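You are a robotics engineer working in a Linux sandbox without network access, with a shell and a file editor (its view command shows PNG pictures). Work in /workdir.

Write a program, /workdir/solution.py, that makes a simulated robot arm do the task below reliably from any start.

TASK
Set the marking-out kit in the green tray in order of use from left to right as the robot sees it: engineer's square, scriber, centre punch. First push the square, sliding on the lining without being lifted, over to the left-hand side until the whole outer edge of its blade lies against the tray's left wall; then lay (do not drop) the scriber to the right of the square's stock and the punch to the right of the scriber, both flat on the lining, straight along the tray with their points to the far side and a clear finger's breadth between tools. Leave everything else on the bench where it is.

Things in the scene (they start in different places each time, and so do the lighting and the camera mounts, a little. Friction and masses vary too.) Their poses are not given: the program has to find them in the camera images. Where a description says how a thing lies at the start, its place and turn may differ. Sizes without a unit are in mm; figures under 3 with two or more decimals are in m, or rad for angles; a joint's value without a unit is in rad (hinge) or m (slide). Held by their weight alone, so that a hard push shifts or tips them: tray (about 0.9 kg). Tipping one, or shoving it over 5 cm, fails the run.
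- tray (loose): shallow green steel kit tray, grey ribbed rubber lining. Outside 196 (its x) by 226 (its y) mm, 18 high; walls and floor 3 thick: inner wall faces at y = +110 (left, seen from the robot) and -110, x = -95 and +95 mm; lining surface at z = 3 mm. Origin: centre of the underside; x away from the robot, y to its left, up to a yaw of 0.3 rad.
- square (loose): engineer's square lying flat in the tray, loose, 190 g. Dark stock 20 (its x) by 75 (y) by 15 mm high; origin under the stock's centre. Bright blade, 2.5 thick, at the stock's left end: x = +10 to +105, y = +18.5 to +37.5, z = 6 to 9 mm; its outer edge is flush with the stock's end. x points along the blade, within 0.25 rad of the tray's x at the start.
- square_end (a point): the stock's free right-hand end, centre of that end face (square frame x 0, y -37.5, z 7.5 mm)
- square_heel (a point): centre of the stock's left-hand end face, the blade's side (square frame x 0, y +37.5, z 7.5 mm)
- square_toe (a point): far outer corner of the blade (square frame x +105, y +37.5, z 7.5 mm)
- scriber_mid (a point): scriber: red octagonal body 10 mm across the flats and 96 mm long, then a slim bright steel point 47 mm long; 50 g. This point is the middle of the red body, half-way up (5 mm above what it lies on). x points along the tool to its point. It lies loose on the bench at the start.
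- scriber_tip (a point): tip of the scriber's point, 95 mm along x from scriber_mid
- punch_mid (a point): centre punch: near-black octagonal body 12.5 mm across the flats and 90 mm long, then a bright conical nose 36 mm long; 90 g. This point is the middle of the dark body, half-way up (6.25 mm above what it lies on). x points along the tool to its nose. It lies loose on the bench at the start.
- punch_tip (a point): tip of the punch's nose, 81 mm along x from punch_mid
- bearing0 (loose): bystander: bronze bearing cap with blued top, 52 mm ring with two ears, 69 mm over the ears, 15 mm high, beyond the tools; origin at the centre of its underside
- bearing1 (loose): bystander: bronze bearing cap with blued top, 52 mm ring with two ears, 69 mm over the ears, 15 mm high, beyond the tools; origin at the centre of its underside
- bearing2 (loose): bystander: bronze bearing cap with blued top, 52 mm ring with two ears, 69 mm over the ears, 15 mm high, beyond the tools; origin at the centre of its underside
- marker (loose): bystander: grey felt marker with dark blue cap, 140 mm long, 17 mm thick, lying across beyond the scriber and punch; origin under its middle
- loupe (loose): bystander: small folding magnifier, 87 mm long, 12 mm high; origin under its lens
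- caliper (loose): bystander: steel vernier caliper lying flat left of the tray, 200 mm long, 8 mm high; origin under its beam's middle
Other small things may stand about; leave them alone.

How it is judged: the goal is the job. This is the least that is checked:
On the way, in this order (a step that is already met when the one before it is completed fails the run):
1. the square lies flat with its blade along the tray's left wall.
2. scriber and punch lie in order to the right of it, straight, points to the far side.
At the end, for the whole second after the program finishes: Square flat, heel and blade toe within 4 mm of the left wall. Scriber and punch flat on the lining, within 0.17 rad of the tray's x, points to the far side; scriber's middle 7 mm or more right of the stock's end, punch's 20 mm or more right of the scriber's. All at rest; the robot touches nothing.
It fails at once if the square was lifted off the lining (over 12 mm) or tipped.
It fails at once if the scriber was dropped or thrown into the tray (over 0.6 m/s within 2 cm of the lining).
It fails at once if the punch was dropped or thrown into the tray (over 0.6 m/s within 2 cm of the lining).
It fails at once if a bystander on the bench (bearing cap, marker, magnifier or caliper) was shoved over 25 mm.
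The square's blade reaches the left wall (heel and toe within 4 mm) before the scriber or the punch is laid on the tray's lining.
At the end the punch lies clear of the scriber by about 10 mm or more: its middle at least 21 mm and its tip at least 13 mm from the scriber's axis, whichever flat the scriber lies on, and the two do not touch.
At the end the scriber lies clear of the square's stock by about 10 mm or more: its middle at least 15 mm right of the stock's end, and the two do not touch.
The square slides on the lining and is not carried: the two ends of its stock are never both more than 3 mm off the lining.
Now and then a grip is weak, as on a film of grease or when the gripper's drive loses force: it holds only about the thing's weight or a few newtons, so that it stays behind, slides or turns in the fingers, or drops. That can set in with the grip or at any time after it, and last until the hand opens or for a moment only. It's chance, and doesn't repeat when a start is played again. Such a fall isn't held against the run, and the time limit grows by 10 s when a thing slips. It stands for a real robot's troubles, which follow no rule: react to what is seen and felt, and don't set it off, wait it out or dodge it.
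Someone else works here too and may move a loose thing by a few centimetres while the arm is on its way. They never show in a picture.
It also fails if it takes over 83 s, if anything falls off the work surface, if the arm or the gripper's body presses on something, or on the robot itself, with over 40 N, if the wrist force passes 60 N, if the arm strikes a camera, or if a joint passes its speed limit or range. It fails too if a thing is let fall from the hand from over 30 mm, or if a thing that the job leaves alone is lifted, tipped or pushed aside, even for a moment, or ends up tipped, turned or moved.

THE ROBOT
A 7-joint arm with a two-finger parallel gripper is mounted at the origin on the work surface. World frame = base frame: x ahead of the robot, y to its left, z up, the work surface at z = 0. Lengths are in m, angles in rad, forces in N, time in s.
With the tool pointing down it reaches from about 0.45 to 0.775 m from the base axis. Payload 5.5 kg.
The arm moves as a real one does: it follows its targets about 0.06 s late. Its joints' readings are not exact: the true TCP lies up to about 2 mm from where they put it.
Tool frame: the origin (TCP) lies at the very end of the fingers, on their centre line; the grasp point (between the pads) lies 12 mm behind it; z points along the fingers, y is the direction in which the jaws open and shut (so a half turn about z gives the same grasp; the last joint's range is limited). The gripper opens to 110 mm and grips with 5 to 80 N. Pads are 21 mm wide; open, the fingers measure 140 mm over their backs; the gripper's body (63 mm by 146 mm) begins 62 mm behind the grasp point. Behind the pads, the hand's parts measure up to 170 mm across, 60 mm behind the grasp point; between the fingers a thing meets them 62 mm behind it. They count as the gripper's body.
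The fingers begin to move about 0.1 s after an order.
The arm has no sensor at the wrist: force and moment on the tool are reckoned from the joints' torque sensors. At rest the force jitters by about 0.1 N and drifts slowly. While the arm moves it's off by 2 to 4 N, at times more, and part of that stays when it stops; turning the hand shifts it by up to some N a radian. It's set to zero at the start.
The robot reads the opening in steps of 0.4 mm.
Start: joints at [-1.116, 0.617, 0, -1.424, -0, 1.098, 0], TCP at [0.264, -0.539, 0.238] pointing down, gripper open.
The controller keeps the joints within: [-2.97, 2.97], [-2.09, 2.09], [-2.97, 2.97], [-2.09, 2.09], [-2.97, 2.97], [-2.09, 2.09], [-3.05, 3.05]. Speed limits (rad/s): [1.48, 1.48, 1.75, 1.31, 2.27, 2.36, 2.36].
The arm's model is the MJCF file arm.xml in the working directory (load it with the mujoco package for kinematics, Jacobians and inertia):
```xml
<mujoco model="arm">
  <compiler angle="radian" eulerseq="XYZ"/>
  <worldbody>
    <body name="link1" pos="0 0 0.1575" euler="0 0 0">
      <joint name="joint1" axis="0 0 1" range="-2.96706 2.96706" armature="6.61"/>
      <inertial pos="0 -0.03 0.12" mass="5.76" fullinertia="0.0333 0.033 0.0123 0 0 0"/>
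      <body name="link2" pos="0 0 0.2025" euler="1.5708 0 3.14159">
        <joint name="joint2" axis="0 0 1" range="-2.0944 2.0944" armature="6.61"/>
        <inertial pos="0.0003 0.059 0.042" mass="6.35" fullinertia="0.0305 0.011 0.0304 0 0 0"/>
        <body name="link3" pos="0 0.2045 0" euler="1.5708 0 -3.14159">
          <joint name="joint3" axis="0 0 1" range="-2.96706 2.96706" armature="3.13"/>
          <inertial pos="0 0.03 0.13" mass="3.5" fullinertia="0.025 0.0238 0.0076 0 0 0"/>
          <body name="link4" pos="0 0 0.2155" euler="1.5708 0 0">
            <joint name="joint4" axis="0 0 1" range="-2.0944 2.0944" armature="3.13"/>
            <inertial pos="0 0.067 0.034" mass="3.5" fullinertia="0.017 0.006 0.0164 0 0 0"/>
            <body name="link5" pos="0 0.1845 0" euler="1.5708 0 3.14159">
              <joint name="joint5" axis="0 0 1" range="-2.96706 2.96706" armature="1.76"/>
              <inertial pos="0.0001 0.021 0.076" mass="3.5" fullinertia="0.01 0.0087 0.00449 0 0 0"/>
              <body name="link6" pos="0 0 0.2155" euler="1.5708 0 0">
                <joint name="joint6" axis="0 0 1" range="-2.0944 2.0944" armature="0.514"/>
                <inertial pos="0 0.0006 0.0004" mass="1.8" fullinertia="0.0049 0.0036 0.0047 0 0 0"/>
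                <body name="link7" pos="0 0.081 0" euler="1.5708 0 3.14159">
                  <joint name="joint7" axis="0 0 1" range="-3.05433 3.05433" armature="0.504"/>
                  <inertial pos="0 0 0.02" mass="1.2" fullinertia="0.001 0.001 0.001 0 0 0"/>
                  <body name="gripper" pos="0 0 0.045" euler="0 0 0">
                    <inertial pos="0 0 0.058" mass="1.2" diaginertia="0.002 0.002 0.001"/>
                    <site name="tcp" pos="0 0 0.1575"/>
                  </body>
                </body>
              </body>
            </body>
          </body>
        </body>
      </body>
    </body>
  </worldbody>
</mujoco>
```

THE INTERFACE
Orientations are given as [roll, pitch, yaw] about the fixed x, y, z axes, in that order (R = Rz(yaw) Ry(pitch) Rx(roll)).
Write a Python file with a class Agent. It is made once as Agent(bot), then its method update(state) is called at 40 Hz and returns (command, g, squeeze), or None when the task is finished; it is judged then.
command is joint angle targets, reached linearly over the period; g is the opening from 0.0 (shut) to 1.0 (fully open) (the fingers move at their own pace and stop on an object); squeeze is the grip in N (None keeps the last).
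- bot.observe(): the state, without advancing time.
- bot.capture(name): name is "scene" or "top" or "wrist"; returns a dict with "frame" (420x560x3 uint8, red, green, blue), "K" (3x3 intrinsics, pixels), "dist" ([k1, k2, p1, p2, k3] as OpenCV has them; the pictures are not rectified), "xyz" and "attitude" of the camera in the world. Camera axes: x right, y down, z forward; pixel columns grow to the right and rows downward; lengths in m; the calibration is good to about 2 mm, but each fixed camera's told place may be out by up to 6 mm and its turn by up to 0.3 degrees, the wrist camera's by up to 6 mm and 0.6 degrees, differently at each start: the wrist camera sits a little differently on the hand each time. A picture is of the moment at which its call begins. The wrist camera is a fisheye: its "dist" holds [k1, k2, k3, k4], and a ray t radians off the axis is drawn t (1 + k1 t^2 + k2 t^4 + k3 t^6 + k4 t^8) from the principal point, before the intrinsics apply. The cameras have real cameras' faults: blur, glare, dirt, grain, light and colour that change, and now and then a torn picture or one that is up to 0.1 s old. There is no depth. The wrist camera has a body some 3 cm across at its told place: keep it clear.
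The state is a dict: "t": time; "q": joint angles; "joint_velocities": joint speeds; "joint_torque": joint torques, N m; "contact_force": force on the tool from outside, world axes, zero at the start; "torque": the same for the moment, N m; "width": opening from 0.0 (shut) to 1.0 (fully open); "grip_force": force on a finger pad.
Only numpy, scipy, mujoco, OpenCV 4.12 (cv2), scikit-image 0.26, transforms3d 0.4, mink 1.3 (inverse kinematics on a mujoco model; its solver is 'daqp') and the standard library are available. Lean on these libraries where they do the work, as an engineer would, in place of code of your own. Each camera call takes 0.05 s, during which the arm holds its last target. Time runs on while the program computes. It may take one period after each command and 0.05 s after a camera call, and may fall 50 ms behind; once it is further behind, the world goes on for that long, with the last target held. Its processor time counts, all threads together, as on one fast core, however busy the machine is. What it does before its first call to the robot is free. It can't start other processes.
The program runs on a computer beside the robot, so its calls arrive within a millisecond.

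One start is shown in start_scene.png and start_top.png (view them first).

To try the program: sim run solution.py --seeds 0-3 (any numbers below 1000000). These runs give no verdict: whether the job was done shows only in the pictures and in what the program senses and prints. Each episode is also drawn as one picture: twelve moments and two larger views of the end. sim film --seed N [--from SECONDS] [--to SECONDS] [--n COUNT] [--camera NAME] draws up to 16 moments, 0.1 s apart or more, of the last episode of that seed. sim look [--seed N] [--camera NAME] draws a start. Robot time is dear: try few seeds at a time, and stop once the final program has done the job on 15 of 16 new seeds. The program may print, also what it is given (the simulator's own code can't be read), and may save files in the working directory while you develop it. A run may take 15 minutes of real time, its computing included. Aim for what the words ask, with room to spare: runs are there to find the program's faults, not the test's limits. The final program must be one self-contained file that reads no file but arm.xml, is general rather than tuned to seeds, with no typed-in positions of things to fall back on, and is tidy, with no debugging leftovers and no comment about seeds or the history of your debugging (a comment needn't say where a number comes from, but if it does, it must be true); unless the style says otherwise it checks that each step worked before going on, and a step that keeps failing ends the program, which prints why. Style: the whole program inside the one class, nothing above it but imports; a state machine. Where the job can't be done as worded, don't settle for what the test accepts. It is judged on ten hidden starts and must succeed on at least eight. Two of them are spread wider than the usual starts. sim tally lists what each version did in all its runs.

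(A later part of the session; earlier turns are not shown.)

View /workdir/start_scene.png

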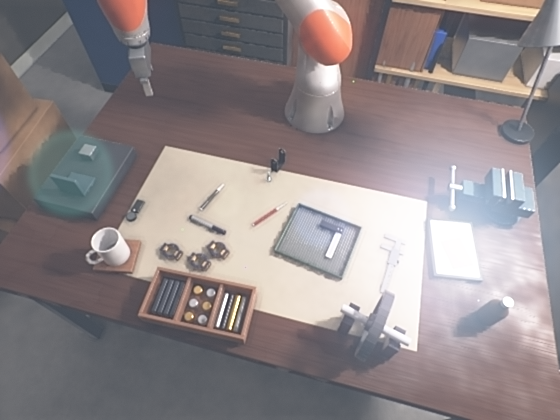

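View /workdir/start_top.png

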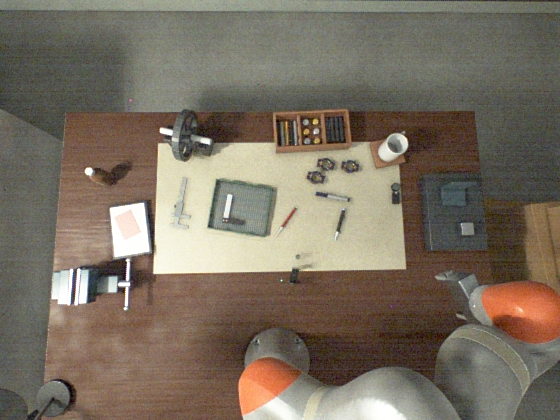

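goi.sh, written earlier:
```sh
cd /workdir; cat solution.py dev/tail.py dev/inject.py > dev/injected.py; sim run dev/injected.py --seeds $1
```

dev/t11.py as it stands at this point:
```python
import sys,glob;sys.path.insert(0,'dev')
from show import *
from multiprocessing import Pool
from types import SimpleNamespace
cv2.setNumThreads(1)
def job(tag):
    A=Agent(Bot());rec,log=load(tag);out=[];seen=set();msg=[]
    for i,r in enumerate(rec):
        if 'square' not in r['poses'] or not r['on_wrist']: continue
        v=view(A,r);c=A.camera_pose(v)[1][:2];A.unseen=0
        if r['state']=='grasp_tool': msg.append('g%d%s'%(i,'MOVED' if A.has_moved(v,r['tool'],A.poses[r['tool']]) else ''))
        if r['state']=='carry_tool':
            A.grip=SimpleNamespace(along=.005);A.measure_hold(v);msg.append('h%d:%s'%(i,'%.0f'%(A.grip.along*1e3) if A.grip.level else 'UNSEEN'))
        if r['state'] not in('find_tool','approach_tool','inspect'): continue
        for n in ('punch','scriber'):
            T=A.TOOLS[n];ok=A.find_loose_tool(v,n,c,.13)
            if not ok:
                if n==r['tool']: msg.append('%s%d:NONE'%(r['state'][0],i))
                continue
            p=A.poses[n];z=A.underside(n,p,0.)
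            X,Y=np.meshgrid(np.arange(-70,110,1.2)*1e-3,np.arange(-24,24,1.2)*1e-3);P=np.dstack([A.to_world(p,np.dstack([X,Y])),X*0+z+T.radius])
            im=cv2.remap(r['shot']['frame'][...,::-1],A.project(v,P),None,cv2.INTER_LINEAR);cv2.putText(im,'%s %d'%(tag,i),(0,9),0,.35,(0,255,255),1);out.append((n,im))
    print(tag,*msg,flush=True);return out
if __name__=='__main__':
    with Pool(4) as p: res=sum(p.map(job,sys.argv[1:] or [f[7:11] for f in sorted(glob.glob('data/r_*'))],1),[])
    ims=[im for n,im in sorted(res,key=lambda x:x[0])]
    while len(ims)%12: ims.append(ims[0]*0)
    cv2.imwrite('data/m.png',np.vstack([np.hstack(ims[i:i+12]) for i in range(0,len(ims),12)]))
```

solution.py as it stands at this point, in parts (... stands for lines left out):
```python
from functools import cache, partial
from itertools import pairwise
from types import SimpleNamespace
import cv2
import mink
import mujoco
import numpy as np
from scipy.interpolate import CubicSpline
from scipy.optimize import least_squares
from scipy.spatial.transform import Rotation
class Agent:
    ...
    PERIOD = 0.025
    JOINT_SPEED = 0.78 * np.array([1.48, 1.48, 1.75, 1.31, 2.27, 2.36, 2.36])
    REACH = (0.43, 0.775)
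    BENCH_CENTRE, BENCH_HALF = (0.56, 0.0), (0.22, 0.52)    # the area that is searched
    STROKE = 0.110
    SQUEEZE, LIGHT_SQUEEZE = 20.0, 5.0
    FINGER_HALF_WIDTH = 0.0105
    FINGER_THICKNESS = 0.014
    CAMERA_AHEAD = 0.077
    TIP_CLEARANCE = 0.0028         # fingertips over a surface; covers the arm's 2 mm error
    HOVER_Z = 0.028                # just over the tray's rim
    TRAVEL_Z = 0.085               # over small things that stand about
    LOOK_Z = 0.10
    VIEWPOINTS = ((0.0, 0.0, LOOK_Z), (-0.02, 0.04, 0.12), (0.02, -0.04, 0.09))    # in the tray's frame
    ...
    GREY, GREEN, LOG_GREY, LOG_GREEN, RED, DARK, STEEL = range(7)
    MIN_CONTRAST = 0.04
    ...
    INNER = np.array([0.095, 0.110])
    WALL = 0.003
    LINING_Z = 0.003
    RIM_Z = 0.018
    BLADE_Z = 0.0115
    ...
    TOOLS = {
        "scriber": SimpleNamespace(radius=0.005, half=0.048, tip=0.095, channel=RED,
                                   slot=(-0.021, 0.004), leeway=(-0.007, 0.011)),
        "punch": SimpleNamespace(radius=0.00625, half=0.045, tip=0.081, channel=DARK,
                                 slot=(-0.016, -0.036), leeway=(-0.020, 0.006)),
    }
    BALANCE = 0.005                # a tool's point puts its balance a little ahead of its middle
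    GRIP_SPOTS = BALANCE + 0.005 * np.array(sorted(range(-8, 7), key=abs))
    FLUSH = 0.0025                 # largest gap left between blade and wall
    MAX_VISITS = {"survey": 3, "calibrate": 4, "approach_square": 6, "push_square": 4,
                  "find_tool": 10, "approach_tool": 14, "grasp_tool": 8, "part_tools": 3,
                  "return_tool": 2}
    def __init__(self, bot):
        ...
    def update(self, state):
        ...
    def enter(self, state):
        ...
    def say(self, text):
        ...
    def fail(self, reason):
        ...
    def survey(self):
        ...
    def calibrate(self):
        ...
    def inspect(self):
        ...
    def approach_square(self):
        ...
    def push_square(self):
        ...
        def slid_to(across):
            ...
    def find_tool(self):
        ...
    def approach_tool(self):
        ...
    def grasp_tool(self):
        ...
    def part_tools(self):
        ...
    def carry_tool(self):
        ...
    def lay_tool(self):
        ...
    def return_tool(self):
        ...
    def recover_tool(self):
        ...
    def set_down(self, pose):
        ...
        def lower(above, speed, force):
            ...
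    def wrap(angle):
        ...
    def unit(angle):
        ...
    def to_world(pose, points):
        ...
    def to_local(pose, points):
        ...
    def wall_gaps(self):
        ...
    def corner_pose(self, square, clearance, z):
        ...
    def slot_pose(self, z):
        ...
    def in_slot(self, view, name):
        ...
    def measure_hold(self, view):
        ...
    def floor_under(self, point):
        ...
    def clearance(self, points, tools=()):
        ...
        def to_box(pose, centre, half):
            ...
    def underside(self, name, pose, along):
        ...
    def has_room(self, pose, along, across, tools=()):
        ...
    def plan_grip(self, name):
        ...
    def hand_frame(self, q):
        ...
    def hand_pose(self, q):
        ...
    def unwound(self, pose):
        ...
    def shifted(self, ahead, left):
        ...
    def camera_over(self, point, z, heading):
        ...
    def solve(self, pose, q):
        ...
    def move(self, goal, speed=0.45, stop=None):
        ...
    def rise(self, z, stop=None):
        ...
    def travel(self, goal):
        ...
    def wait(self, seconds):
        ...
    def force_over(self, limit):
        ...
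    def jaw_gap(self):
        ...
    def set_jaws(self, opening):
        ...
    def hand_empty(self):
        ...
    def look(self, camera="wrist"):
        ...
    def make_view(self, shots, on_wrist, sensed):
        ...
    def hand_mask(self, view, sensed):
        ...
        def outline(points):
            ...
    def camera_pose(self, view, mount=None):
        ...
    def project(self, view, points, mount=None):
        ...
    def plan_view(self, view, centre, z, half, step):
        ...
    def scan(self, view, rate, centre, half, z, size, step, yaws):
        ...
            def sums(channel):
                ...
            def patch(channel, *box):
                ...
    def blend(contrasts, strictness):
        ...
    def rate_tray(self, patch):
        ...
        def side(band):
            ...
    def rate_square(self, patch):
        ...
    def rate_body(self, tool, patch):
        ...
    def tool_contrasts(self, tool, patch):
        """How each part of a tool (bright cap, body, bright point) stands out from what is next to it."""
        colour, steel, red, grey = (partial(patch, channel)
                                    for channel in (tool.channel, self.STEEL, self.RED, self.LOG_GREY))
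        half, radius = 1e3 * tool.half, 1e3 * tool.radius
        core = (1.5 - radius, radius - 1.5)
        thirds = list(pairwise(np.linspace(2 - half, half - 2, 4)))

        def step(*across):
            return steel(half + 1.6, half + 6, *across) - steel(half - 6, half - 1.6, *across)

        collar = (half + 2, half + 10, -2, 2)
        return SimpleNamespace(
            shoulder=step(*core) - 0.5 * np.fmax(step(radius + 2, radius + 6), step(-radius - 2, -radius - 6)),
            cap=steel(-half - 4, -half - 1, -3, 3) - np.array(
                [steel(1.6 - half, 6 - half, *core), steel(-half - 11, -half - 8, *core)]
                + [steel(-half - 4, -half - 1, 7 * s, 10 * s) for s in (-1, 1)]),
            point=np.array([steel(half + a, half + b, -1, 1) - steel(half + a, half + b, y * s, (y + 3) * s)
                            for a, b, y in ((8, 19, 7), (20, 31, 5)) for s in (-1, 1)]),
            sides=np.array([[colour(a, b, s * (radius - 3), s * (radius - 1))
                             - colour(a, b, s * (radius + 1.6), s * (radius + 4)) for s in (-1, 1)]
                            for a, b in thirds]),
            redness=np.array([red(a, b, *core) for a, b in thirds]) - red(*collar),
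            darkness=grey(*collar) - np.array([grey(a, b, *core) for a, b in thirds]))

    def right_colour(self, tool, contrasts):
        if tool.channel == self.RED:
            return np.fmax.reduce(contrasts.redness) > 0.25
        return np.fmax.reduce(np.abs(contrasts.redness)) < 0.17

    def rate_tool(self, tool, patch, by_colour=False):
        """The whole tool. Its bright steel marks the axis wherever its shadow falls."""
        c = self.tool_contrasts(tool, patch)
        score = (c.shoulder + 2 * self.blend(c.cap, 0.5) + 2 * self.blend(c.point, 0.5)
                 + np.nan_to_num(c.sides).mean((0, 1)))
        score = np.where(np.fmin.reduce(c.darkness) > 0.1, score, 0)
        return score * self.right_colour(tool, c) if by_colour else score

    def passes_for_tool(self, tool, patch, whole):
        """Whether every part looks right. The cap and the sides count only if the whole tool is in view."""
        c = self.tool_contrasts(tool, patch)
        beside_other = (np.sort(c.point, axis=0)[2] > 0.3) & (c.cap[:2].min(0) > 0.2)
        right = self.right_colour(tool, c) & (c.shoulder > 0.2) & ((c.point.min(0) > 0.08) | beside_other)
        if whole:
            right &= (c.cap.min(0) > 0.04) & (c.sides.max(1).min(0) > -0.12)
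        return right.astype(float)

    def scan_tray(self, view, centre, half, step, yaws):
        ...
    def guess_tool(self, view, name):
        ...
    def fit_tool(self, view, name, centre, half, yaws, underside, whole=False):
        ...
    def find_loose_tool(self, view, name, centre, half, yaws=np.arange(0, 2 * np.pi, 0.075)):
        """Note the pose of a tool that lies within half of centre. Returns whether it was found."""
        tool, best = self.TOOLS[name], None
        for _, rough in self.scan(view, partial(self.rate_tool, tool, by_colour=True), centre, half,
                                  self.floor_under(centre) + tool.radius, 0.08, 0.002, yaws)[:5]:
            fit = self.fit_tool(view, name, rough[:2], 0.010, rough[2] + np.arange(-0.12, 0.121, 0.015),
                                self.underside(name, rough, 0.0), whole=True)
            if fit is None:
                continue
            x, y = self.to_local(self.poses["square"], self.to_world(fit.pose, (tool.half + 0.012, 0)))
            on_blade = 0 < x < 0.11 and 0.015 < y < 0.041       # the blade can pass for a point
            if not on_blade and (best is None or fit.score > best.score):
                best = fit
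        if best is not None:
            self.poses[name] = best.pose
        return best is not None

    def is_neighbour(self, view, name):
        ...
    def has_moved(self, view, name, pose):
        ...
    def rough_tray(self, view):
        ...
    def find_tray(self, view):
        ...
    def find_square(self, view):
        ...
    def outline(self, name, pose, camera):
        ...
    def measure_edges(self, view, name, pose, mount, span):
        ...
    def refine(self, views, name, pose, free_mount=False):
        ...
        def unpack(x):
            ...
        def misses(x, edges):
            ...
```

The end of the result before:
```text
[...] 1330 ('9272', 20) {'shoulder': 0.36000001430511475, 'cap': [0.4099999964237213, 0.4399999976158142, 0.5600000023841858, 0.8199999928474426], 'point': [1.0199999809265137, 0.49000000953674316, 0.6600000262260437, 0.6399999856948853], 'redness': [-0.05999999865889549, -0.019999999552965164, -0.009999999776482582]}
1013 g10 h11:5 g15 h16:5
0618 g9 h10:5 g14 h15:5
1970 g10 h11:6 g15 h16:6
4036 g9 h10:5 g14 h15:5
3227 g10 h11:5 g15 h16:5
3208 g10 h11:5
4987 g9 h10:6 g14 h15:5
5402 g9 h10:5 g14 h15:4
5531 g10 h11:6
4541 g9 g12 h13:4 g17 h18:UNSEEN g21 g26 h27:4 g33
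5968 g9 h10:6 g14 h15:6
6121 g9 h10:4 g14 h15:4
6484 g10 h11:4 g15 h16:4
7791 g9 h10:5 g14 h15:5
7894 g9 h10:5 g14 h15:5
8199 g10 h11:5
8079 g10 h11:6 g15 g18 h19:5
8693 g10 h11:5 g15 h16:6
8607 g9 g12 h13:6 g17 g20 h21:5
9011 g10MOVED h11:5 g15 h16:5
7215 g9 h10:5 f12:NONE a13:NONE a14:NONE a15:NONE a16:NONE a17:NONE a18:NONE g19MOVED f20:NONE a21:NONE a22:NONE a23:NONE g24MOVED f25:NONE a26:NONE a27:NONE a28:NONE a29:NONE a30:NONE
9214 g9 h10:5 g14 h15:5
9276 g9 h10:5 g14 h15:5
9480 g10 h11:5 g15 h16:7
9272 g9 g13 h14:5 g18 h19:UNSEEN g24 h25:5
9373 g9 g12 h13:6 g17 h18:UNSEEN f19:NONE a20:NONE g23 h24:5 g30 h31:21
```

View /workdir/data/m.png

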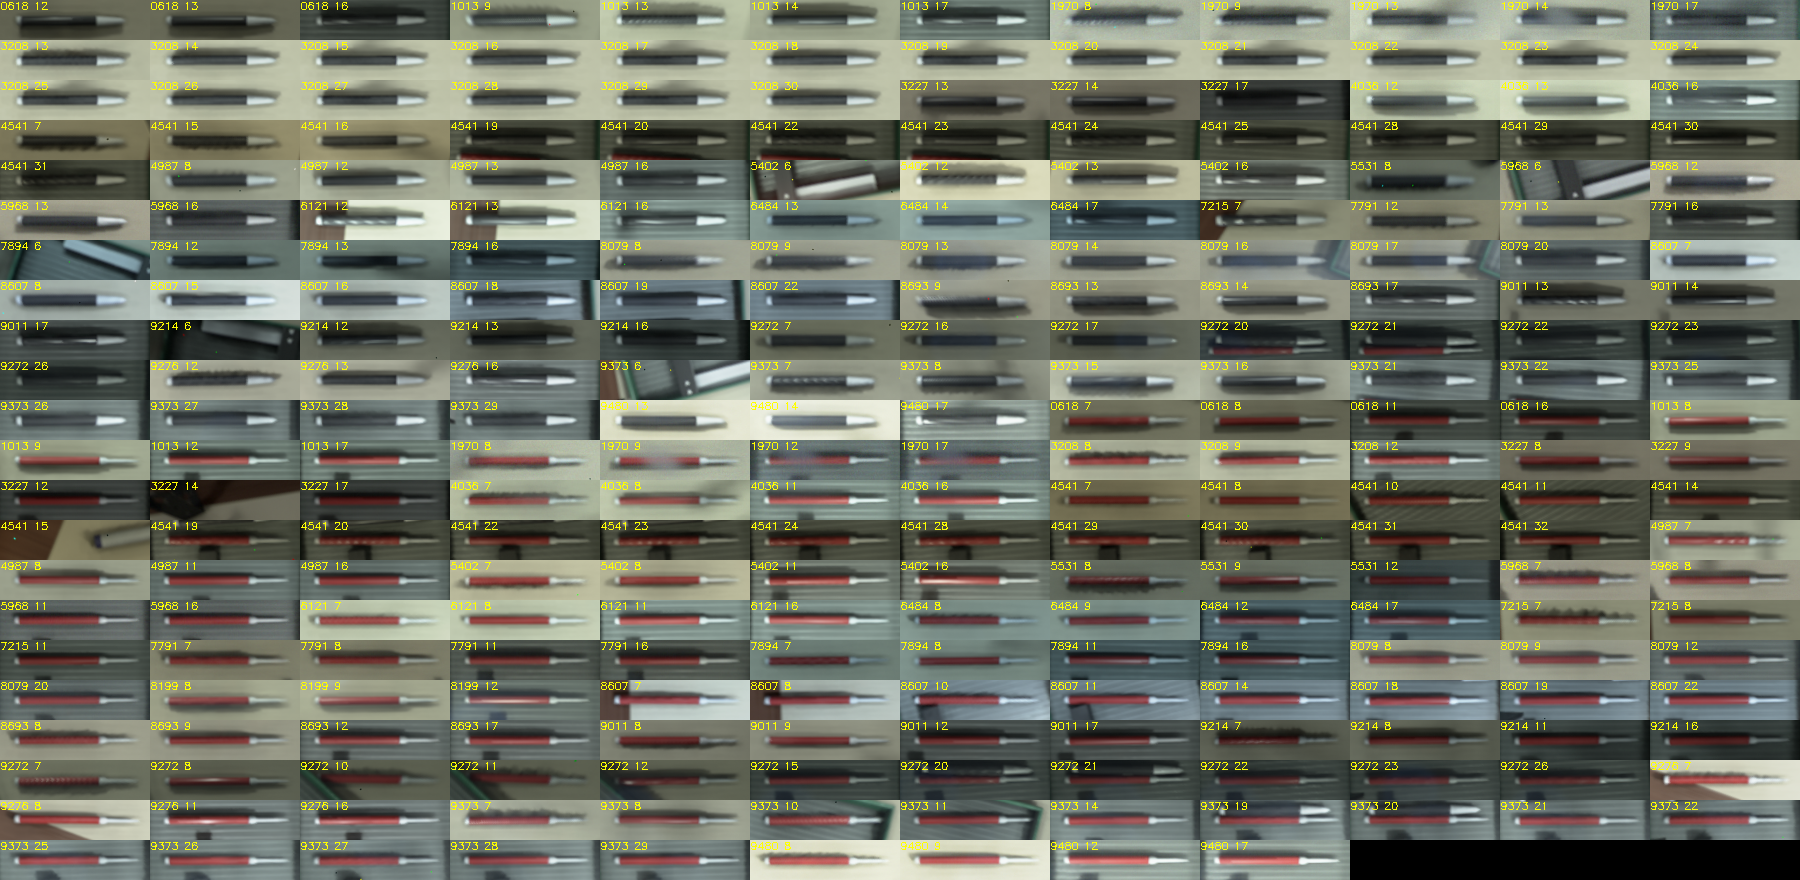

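```bash
cd /workdir; python - <<'E'
s=open('solution.py').read()
def rep(a,b):
    global s
    assert a in s,a
    s=s.replace(a,b)
rep('''        beside_other = (np.sort(c.point, axis=0)[2] > 0.3) & (c.cap[:2].min(0) > 0.2)
        right = self.right_colour(tool, c) & (c.shoulder > 0.2) & ((c.point.min(0) > 0.08) | beside_other)
''','''        right = self.right_colour(tool, c) & (c.shoulder > 0.3) & (c.point.min(0) > 0.08)
''')
rep('''            shoulder=step(*core) - 0.5 * np.fmax(step(radius + 2, radius + 6), step(-radius - 2, -radius - 6)),
''','''            shoulder=step(*core),
            beside_shoulder=np.fmax(step(radius + 2, radius + 6), step(-radius - 2, -radius - 6)),
''')
rep('''        score = (c.shoulder + 2 * self.blend(c.cap, 0.5) + 2 * self.blend(c.point, 0.5)
                 + np.nan_to_num(c.sides).mean((0, 1)))''','''        score = (c.shoulder - 0.5 * c.beside_shoulder + np.nan_to_num(c.sides).mean((0, 1))
                 + 2 * self.blend(c.cap, 0.5) + 2 * self.blend(c.point, 0.5))''')
rep('''    def right_colour(self, tool, contrasts):
        if tool.channel == self.RED:
            return np.fmax.reduce(contrasts.redness) > 0.25
        return np.fmax.reduce(np.abs(contrasts.redness)) < 0.17
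''','''    def right_colour(self, tool, c):
        """The scriber's body is a red ridge; the punch's is as colourless as its steel."""
        if tool.channel == self.RED:
            return (np.fmax.reduce(c.redness) > 0.25) & (np.fmax.reduce(c.sides.min(1)) > 0.1)
        return np.fmax.reduce(np.abs(c.redness)) < 0.17
''')
open('solution.py','w').write(s)
s=open('dev/t11.py').read()
rep("        for n in ('punch','scriber'):","        if r['state']=='inspect': A.find_square(v)\n        for n in ('punch','scriber'):")
rep("'MOVED' if","'MOVED%d'%A.unseen if")
open('dev/t11.py','w').write(s)
E
python dev/t11.py | grep "NONE\|MOVED\|UNSEEN"; cp data/m.png data/m1.png; python dev/show.py 9011 9 10
```

View /workdir/data/m1.png

View /workdir/data/m.png

```text
1970 g10 h11:6 g15MOVED1 h16:6
4541 g9 g12 h13:4 g17 h18:UNSEEN g21 g26 h27:4 g33
7215 g9 h10:5 f12:NONE a13:NONE a14:NONE a15:NONE a16:NONE a17:NONE a18:NONE g19MOVED1 f20:NONE a21:NONE a22:NONE a23:NONE g24MOVED1 f25:NONE a26:NONE a27:NONE a28:NONE a29:NONE a30:NONE
9011 g10MOVED1 h11:5 g15 h16:5
9272 g9 g13 h14:5 g18 h19:UNSEEN g24 h25:5
9373 g9 g12 h13:6 g17 h18:UNSEEN g23 h24:5 g30 h31:UNSEEN
```

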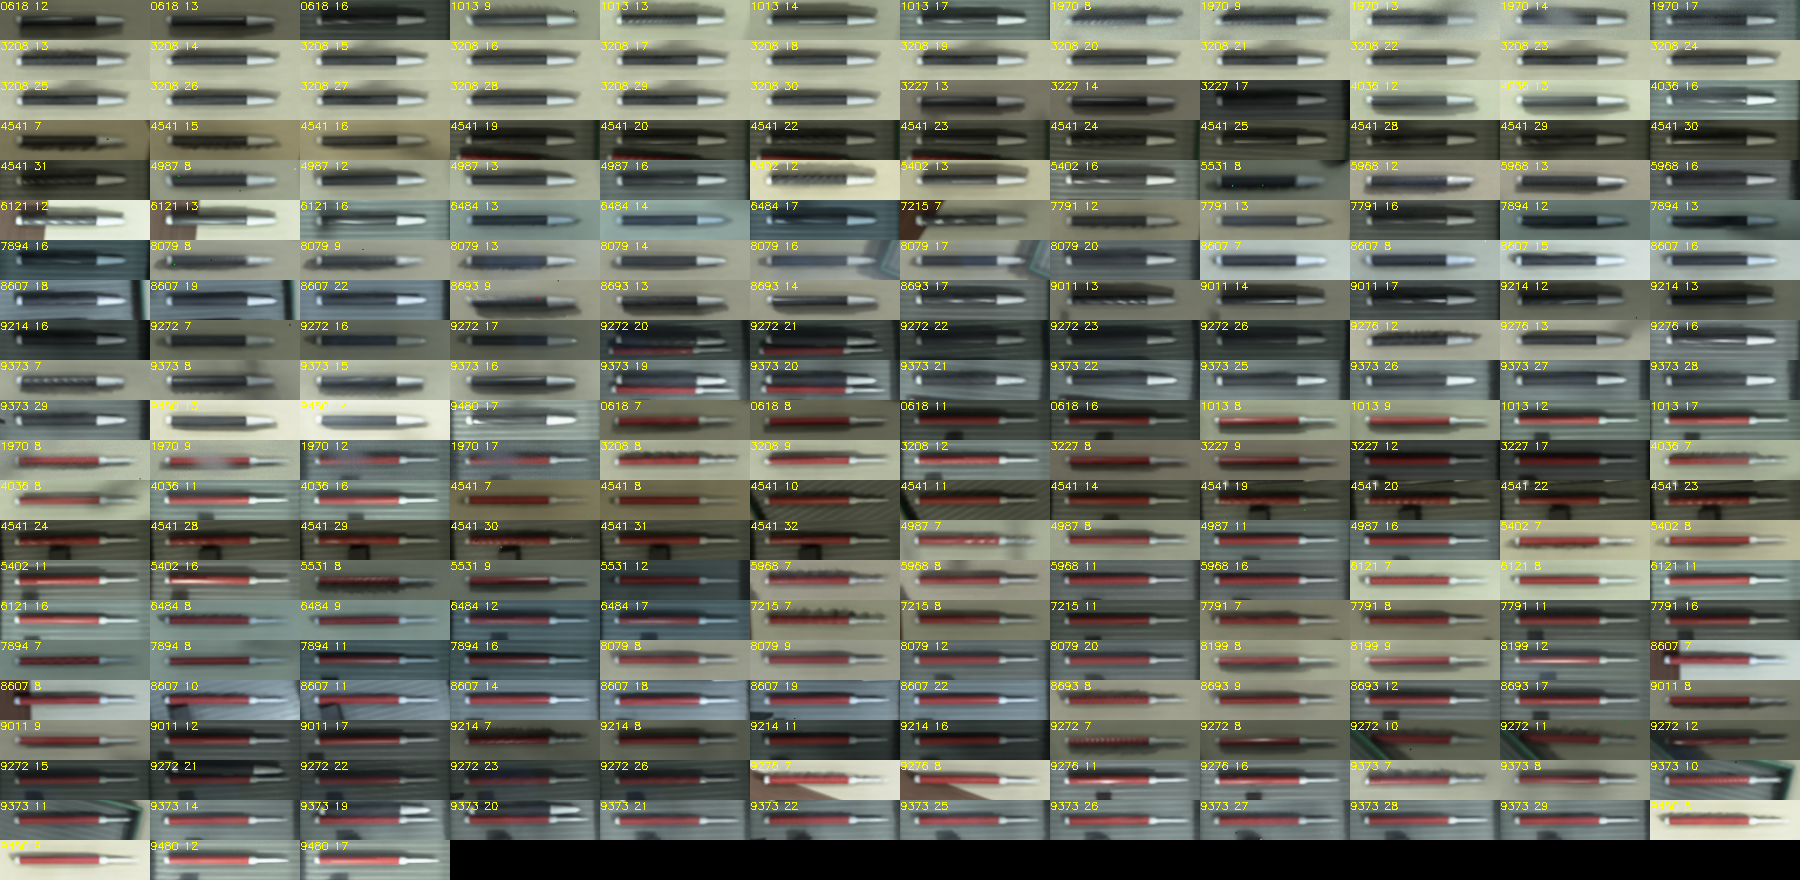

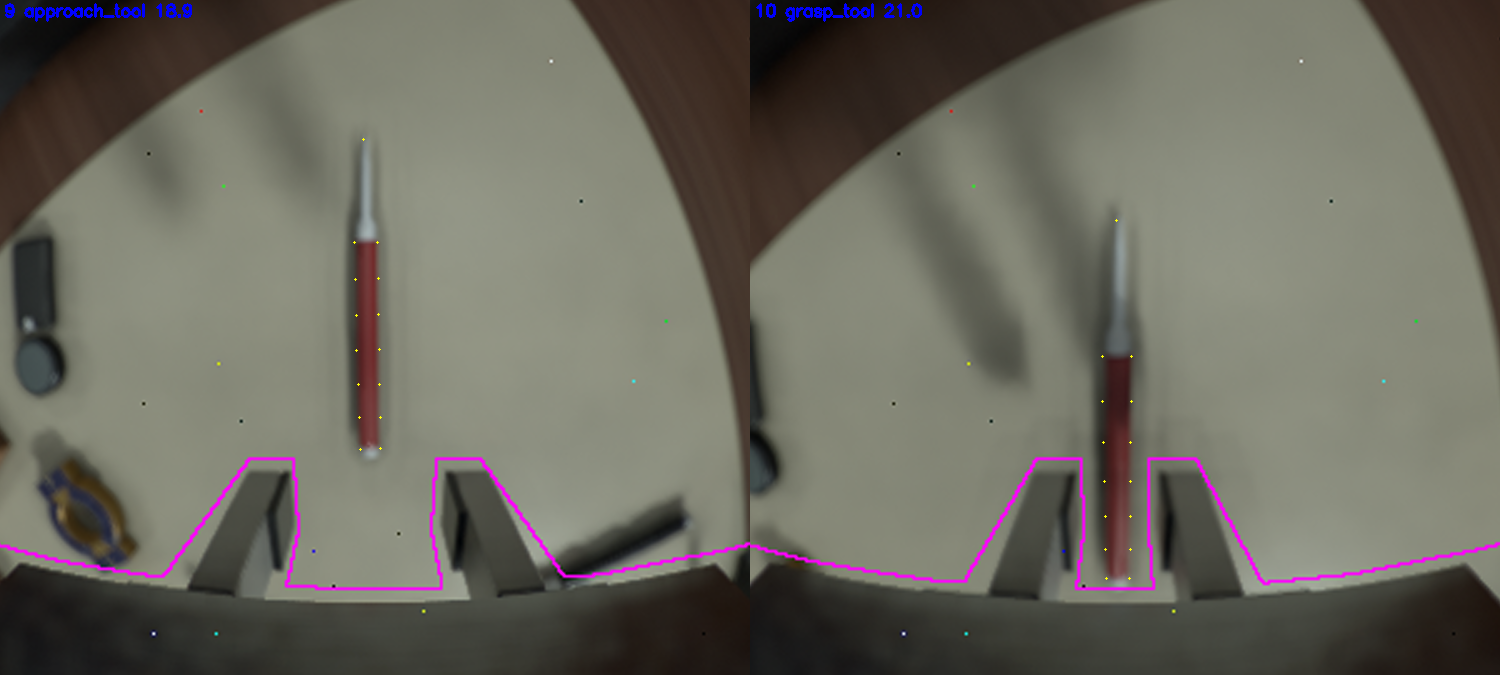

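```bash
cd /workdir; python - <<'E'
s=open('solution.py').read()
def rep(a,b):
    global s
    assert a in s,a
    s=s.replace(a,b)
rep('''    def rate_tool(self, tool, patch, by_colour=False):
        """The whole tool. Its bright steel marks the axis wherever its shadow falls."""
''','''    def rate_tool(self, tool, patch, sift=False):
        """The whole tool. Its bright steel marks the axis wherever its shadow falls.

        A wide search sifts out the places whose body has the wrong colour or is not dark.
        """
''')
rep('''        score = np.where(np.fmin.reduce(c.darkness) > 0.1, score, 0)
        return score * self.right_colour(tool, c) if by_colour else score
''','''        possible = (c.darkness.min(0) > 0.1) & self.right_colour(tool, c) if sift else c.darkness[-1] > 0.1
        return np.where(possible, score, 0)
''')
rep("by_colour=True","sift=True")
rep("(c.shoulder > 0.3)","(c.shoulder > 0.2)")
rep("(c.sides.max(1).min(0) > -0.12)","(c.sides.max(1).min(0) > -0.12) & (c.darkness.min(0) > 0.1)")
rep("Whether every part looks right. The cap and the sides count only if the whole tool is in view.","Whether every part looks right; the rear parts count only if the whole tool is asked for.")
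open('solution.py','w').write(s)
E
python dev/t11.py 1970 9011 7215 9373| grep "NONE\|MOVED\|UNSEEN"
cat solution.py dev/tail.py > dev/badguess.py; cat >> dev/badguess.py <<'E'
L=Agent
class Agent(L):
    def guess_tool(s,view,name):
        return None if name=='scriber' else np.array([.68,-.22,1.5])
E
sim run dev/badguess.py --seeds 108 | grep -v "heel"; bash dev/goi.sh 16-17 | grep -v heel
```

```text
9011 g10MOVED1 h11:5 g15 h16:5
9373 g9 g12 h13:6 g17 h18:UNSEEN g23 h24:5 g30 h31:UNSEEN
7215 g9 h10:5 f12:NONE a13:NONE a14:NONE a15:NONE a16:NONE a17:NONE a18:NONE g19MOVED1 f20:NONE a21:NONE a22:NONE a23:NONE g24MOVED1 f25:NONE a26:NONE a27:NONE a28:NONE a29:NONE a30:NONE
seed 108: ran (48.23 s, 3.23 s of it while the program computed)
  peaks (forces smoothed over 0.04 s; joint_speed as a share of its limit): {'wrist_N': 12.71, 'joint_speed': 0.78}; upsets: ['scriber was moved 27 mm at 0.8 s']
  printed:
    TAG 7215
       mount [ 2.  -3.4 -4.7 -0.6  1.5  0.4]
     26.8 s  the scriber is off its place by -0, -0 mm and 0.00 rad
     46.7 s  the scriber is off its place by -0, 0 mm and 0.00 rad
     46.7 s  the punch is off its place by 1, 0 mm and 0.00 rad
     46.7 s  the kit is set out
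     calibrate@0.2 inspect@4.9 approach_square@5.7 push_square@7.5 inspect@11.1 find_tool@12.4 approach_tool@14.1 grasp_tool@15.9 carry_tool@19.1 lay_tool@21.9 inspect@25.5 find_tool@26.8 approach_tool@32.7 grasp_tool@35.1 carry_tool@38.5 lay_tool@41.5 inspect@45.4 done@46.7
seed 108 drawn, picture: /workdir/pics/film_42_108.png
1 run
seed 16: stopped at 83.00 s: out of time (83.0 s, 4.81 s of it while the program computed)
  peaks (forces smoothed over 0.04 s; joint_speed as a share of its limit): {'wrist_N': 13.47, 'joint_speed': 0.78}; upsets: ['scriber was moved 20 mm at 1.4 s']
  printed:
    TAG 9373
       mount [ 3.6 -3.5  2.2  4.9 -7.2 10.4]
       INJECT scriber -0.13 23.6417
     24.3 s  the scriber slipped out of the fingers
     37.6 s  the scriber is off its place by 2, 1 mm and -0.02 rad
       INJECT punch -0.07 47.6333
     48.4 s  the punch slipped out of the fingers
     51.3 s  the tools lie too close together; parting them
     70.6 s  the scriber is off its place by 0, 18 mm and 0.05 rad
     70.6 s  the punch is off its place by 3, 1 mm and -0.02 rad
       UNSEEN carry_tool
seed 17: ran (82.61 s, 4.21 s of it while the program computed)
  peaks (forces smoothed over 0.04 s; joint_speed as a share of its limit): {'wrist_N': 12.79, 'joint_speed': 0.78}
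  printed:
    TAG 4541
       mount [ 2.2  2.7  4.2  2.4 -0.9 -0.8]
       INJECT scriber -0.13 21.6417
     22.3 s  the scriber slipped out of the fingers
     35.0 s  the scriber is off its place by 1, -0 mm and 0.00 rad
       INJECT punch -0.07 44.775
     45.5 s  the punch slipped out of the fingers
     48.4 s  the tools lie too close together; parting them
     67.4 s  the scriber is off its place by 1, 16 mm and -0.02 rad
     67.4 s  the punch is off its place by 0, 0 mm and 0.00 rad
       UNSEEN carry_tool
     81.2 s  the scriber is off its place by 1, 0 mm and 0.00 rad
     81.2 s  the punch is off its place by 0, -0 mm and 0.00 rad
     81.2 s  the kit is set out
     calibrate@0.2 inspect@4.8 approach_square@5.4 push_square@7.3 inspect@12.1 find_tool@13.4 approach_tool@15.3 grasp_tool@16.8 carry_tool@20.0 recover_tool@22.3 find_tool@22.3 approach_tool@23.6 grasp_tool@24.9 carry_tool@28.1 lay_tool@29.9 inspect@33.7 find_tool@35.0 approach_tool@36.9 grasp_tool@39.5 carry_tool@42.8 recover_tool@45.5 find_tool@45.5 approach_tool@46.8 grasp_tool@48.4 part_tools@48.4 find_tool@54.3 approach_tool@55.6 grasp_tool@57.2 carry_tool@60.6 lay_tool@62.2 inspect@66.1 find_tool@67.4 approach_tool@68.7 grasp_tool@70.2 carry_tool@73.7 lay_tool@75.3 inspect@79.9 done@81.2
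seed 16 drawn, picture: /workdir/pics/film_44_16.png
seed 17 drawn, picture: /workdir/pics/film_44_17.png
2 run
```

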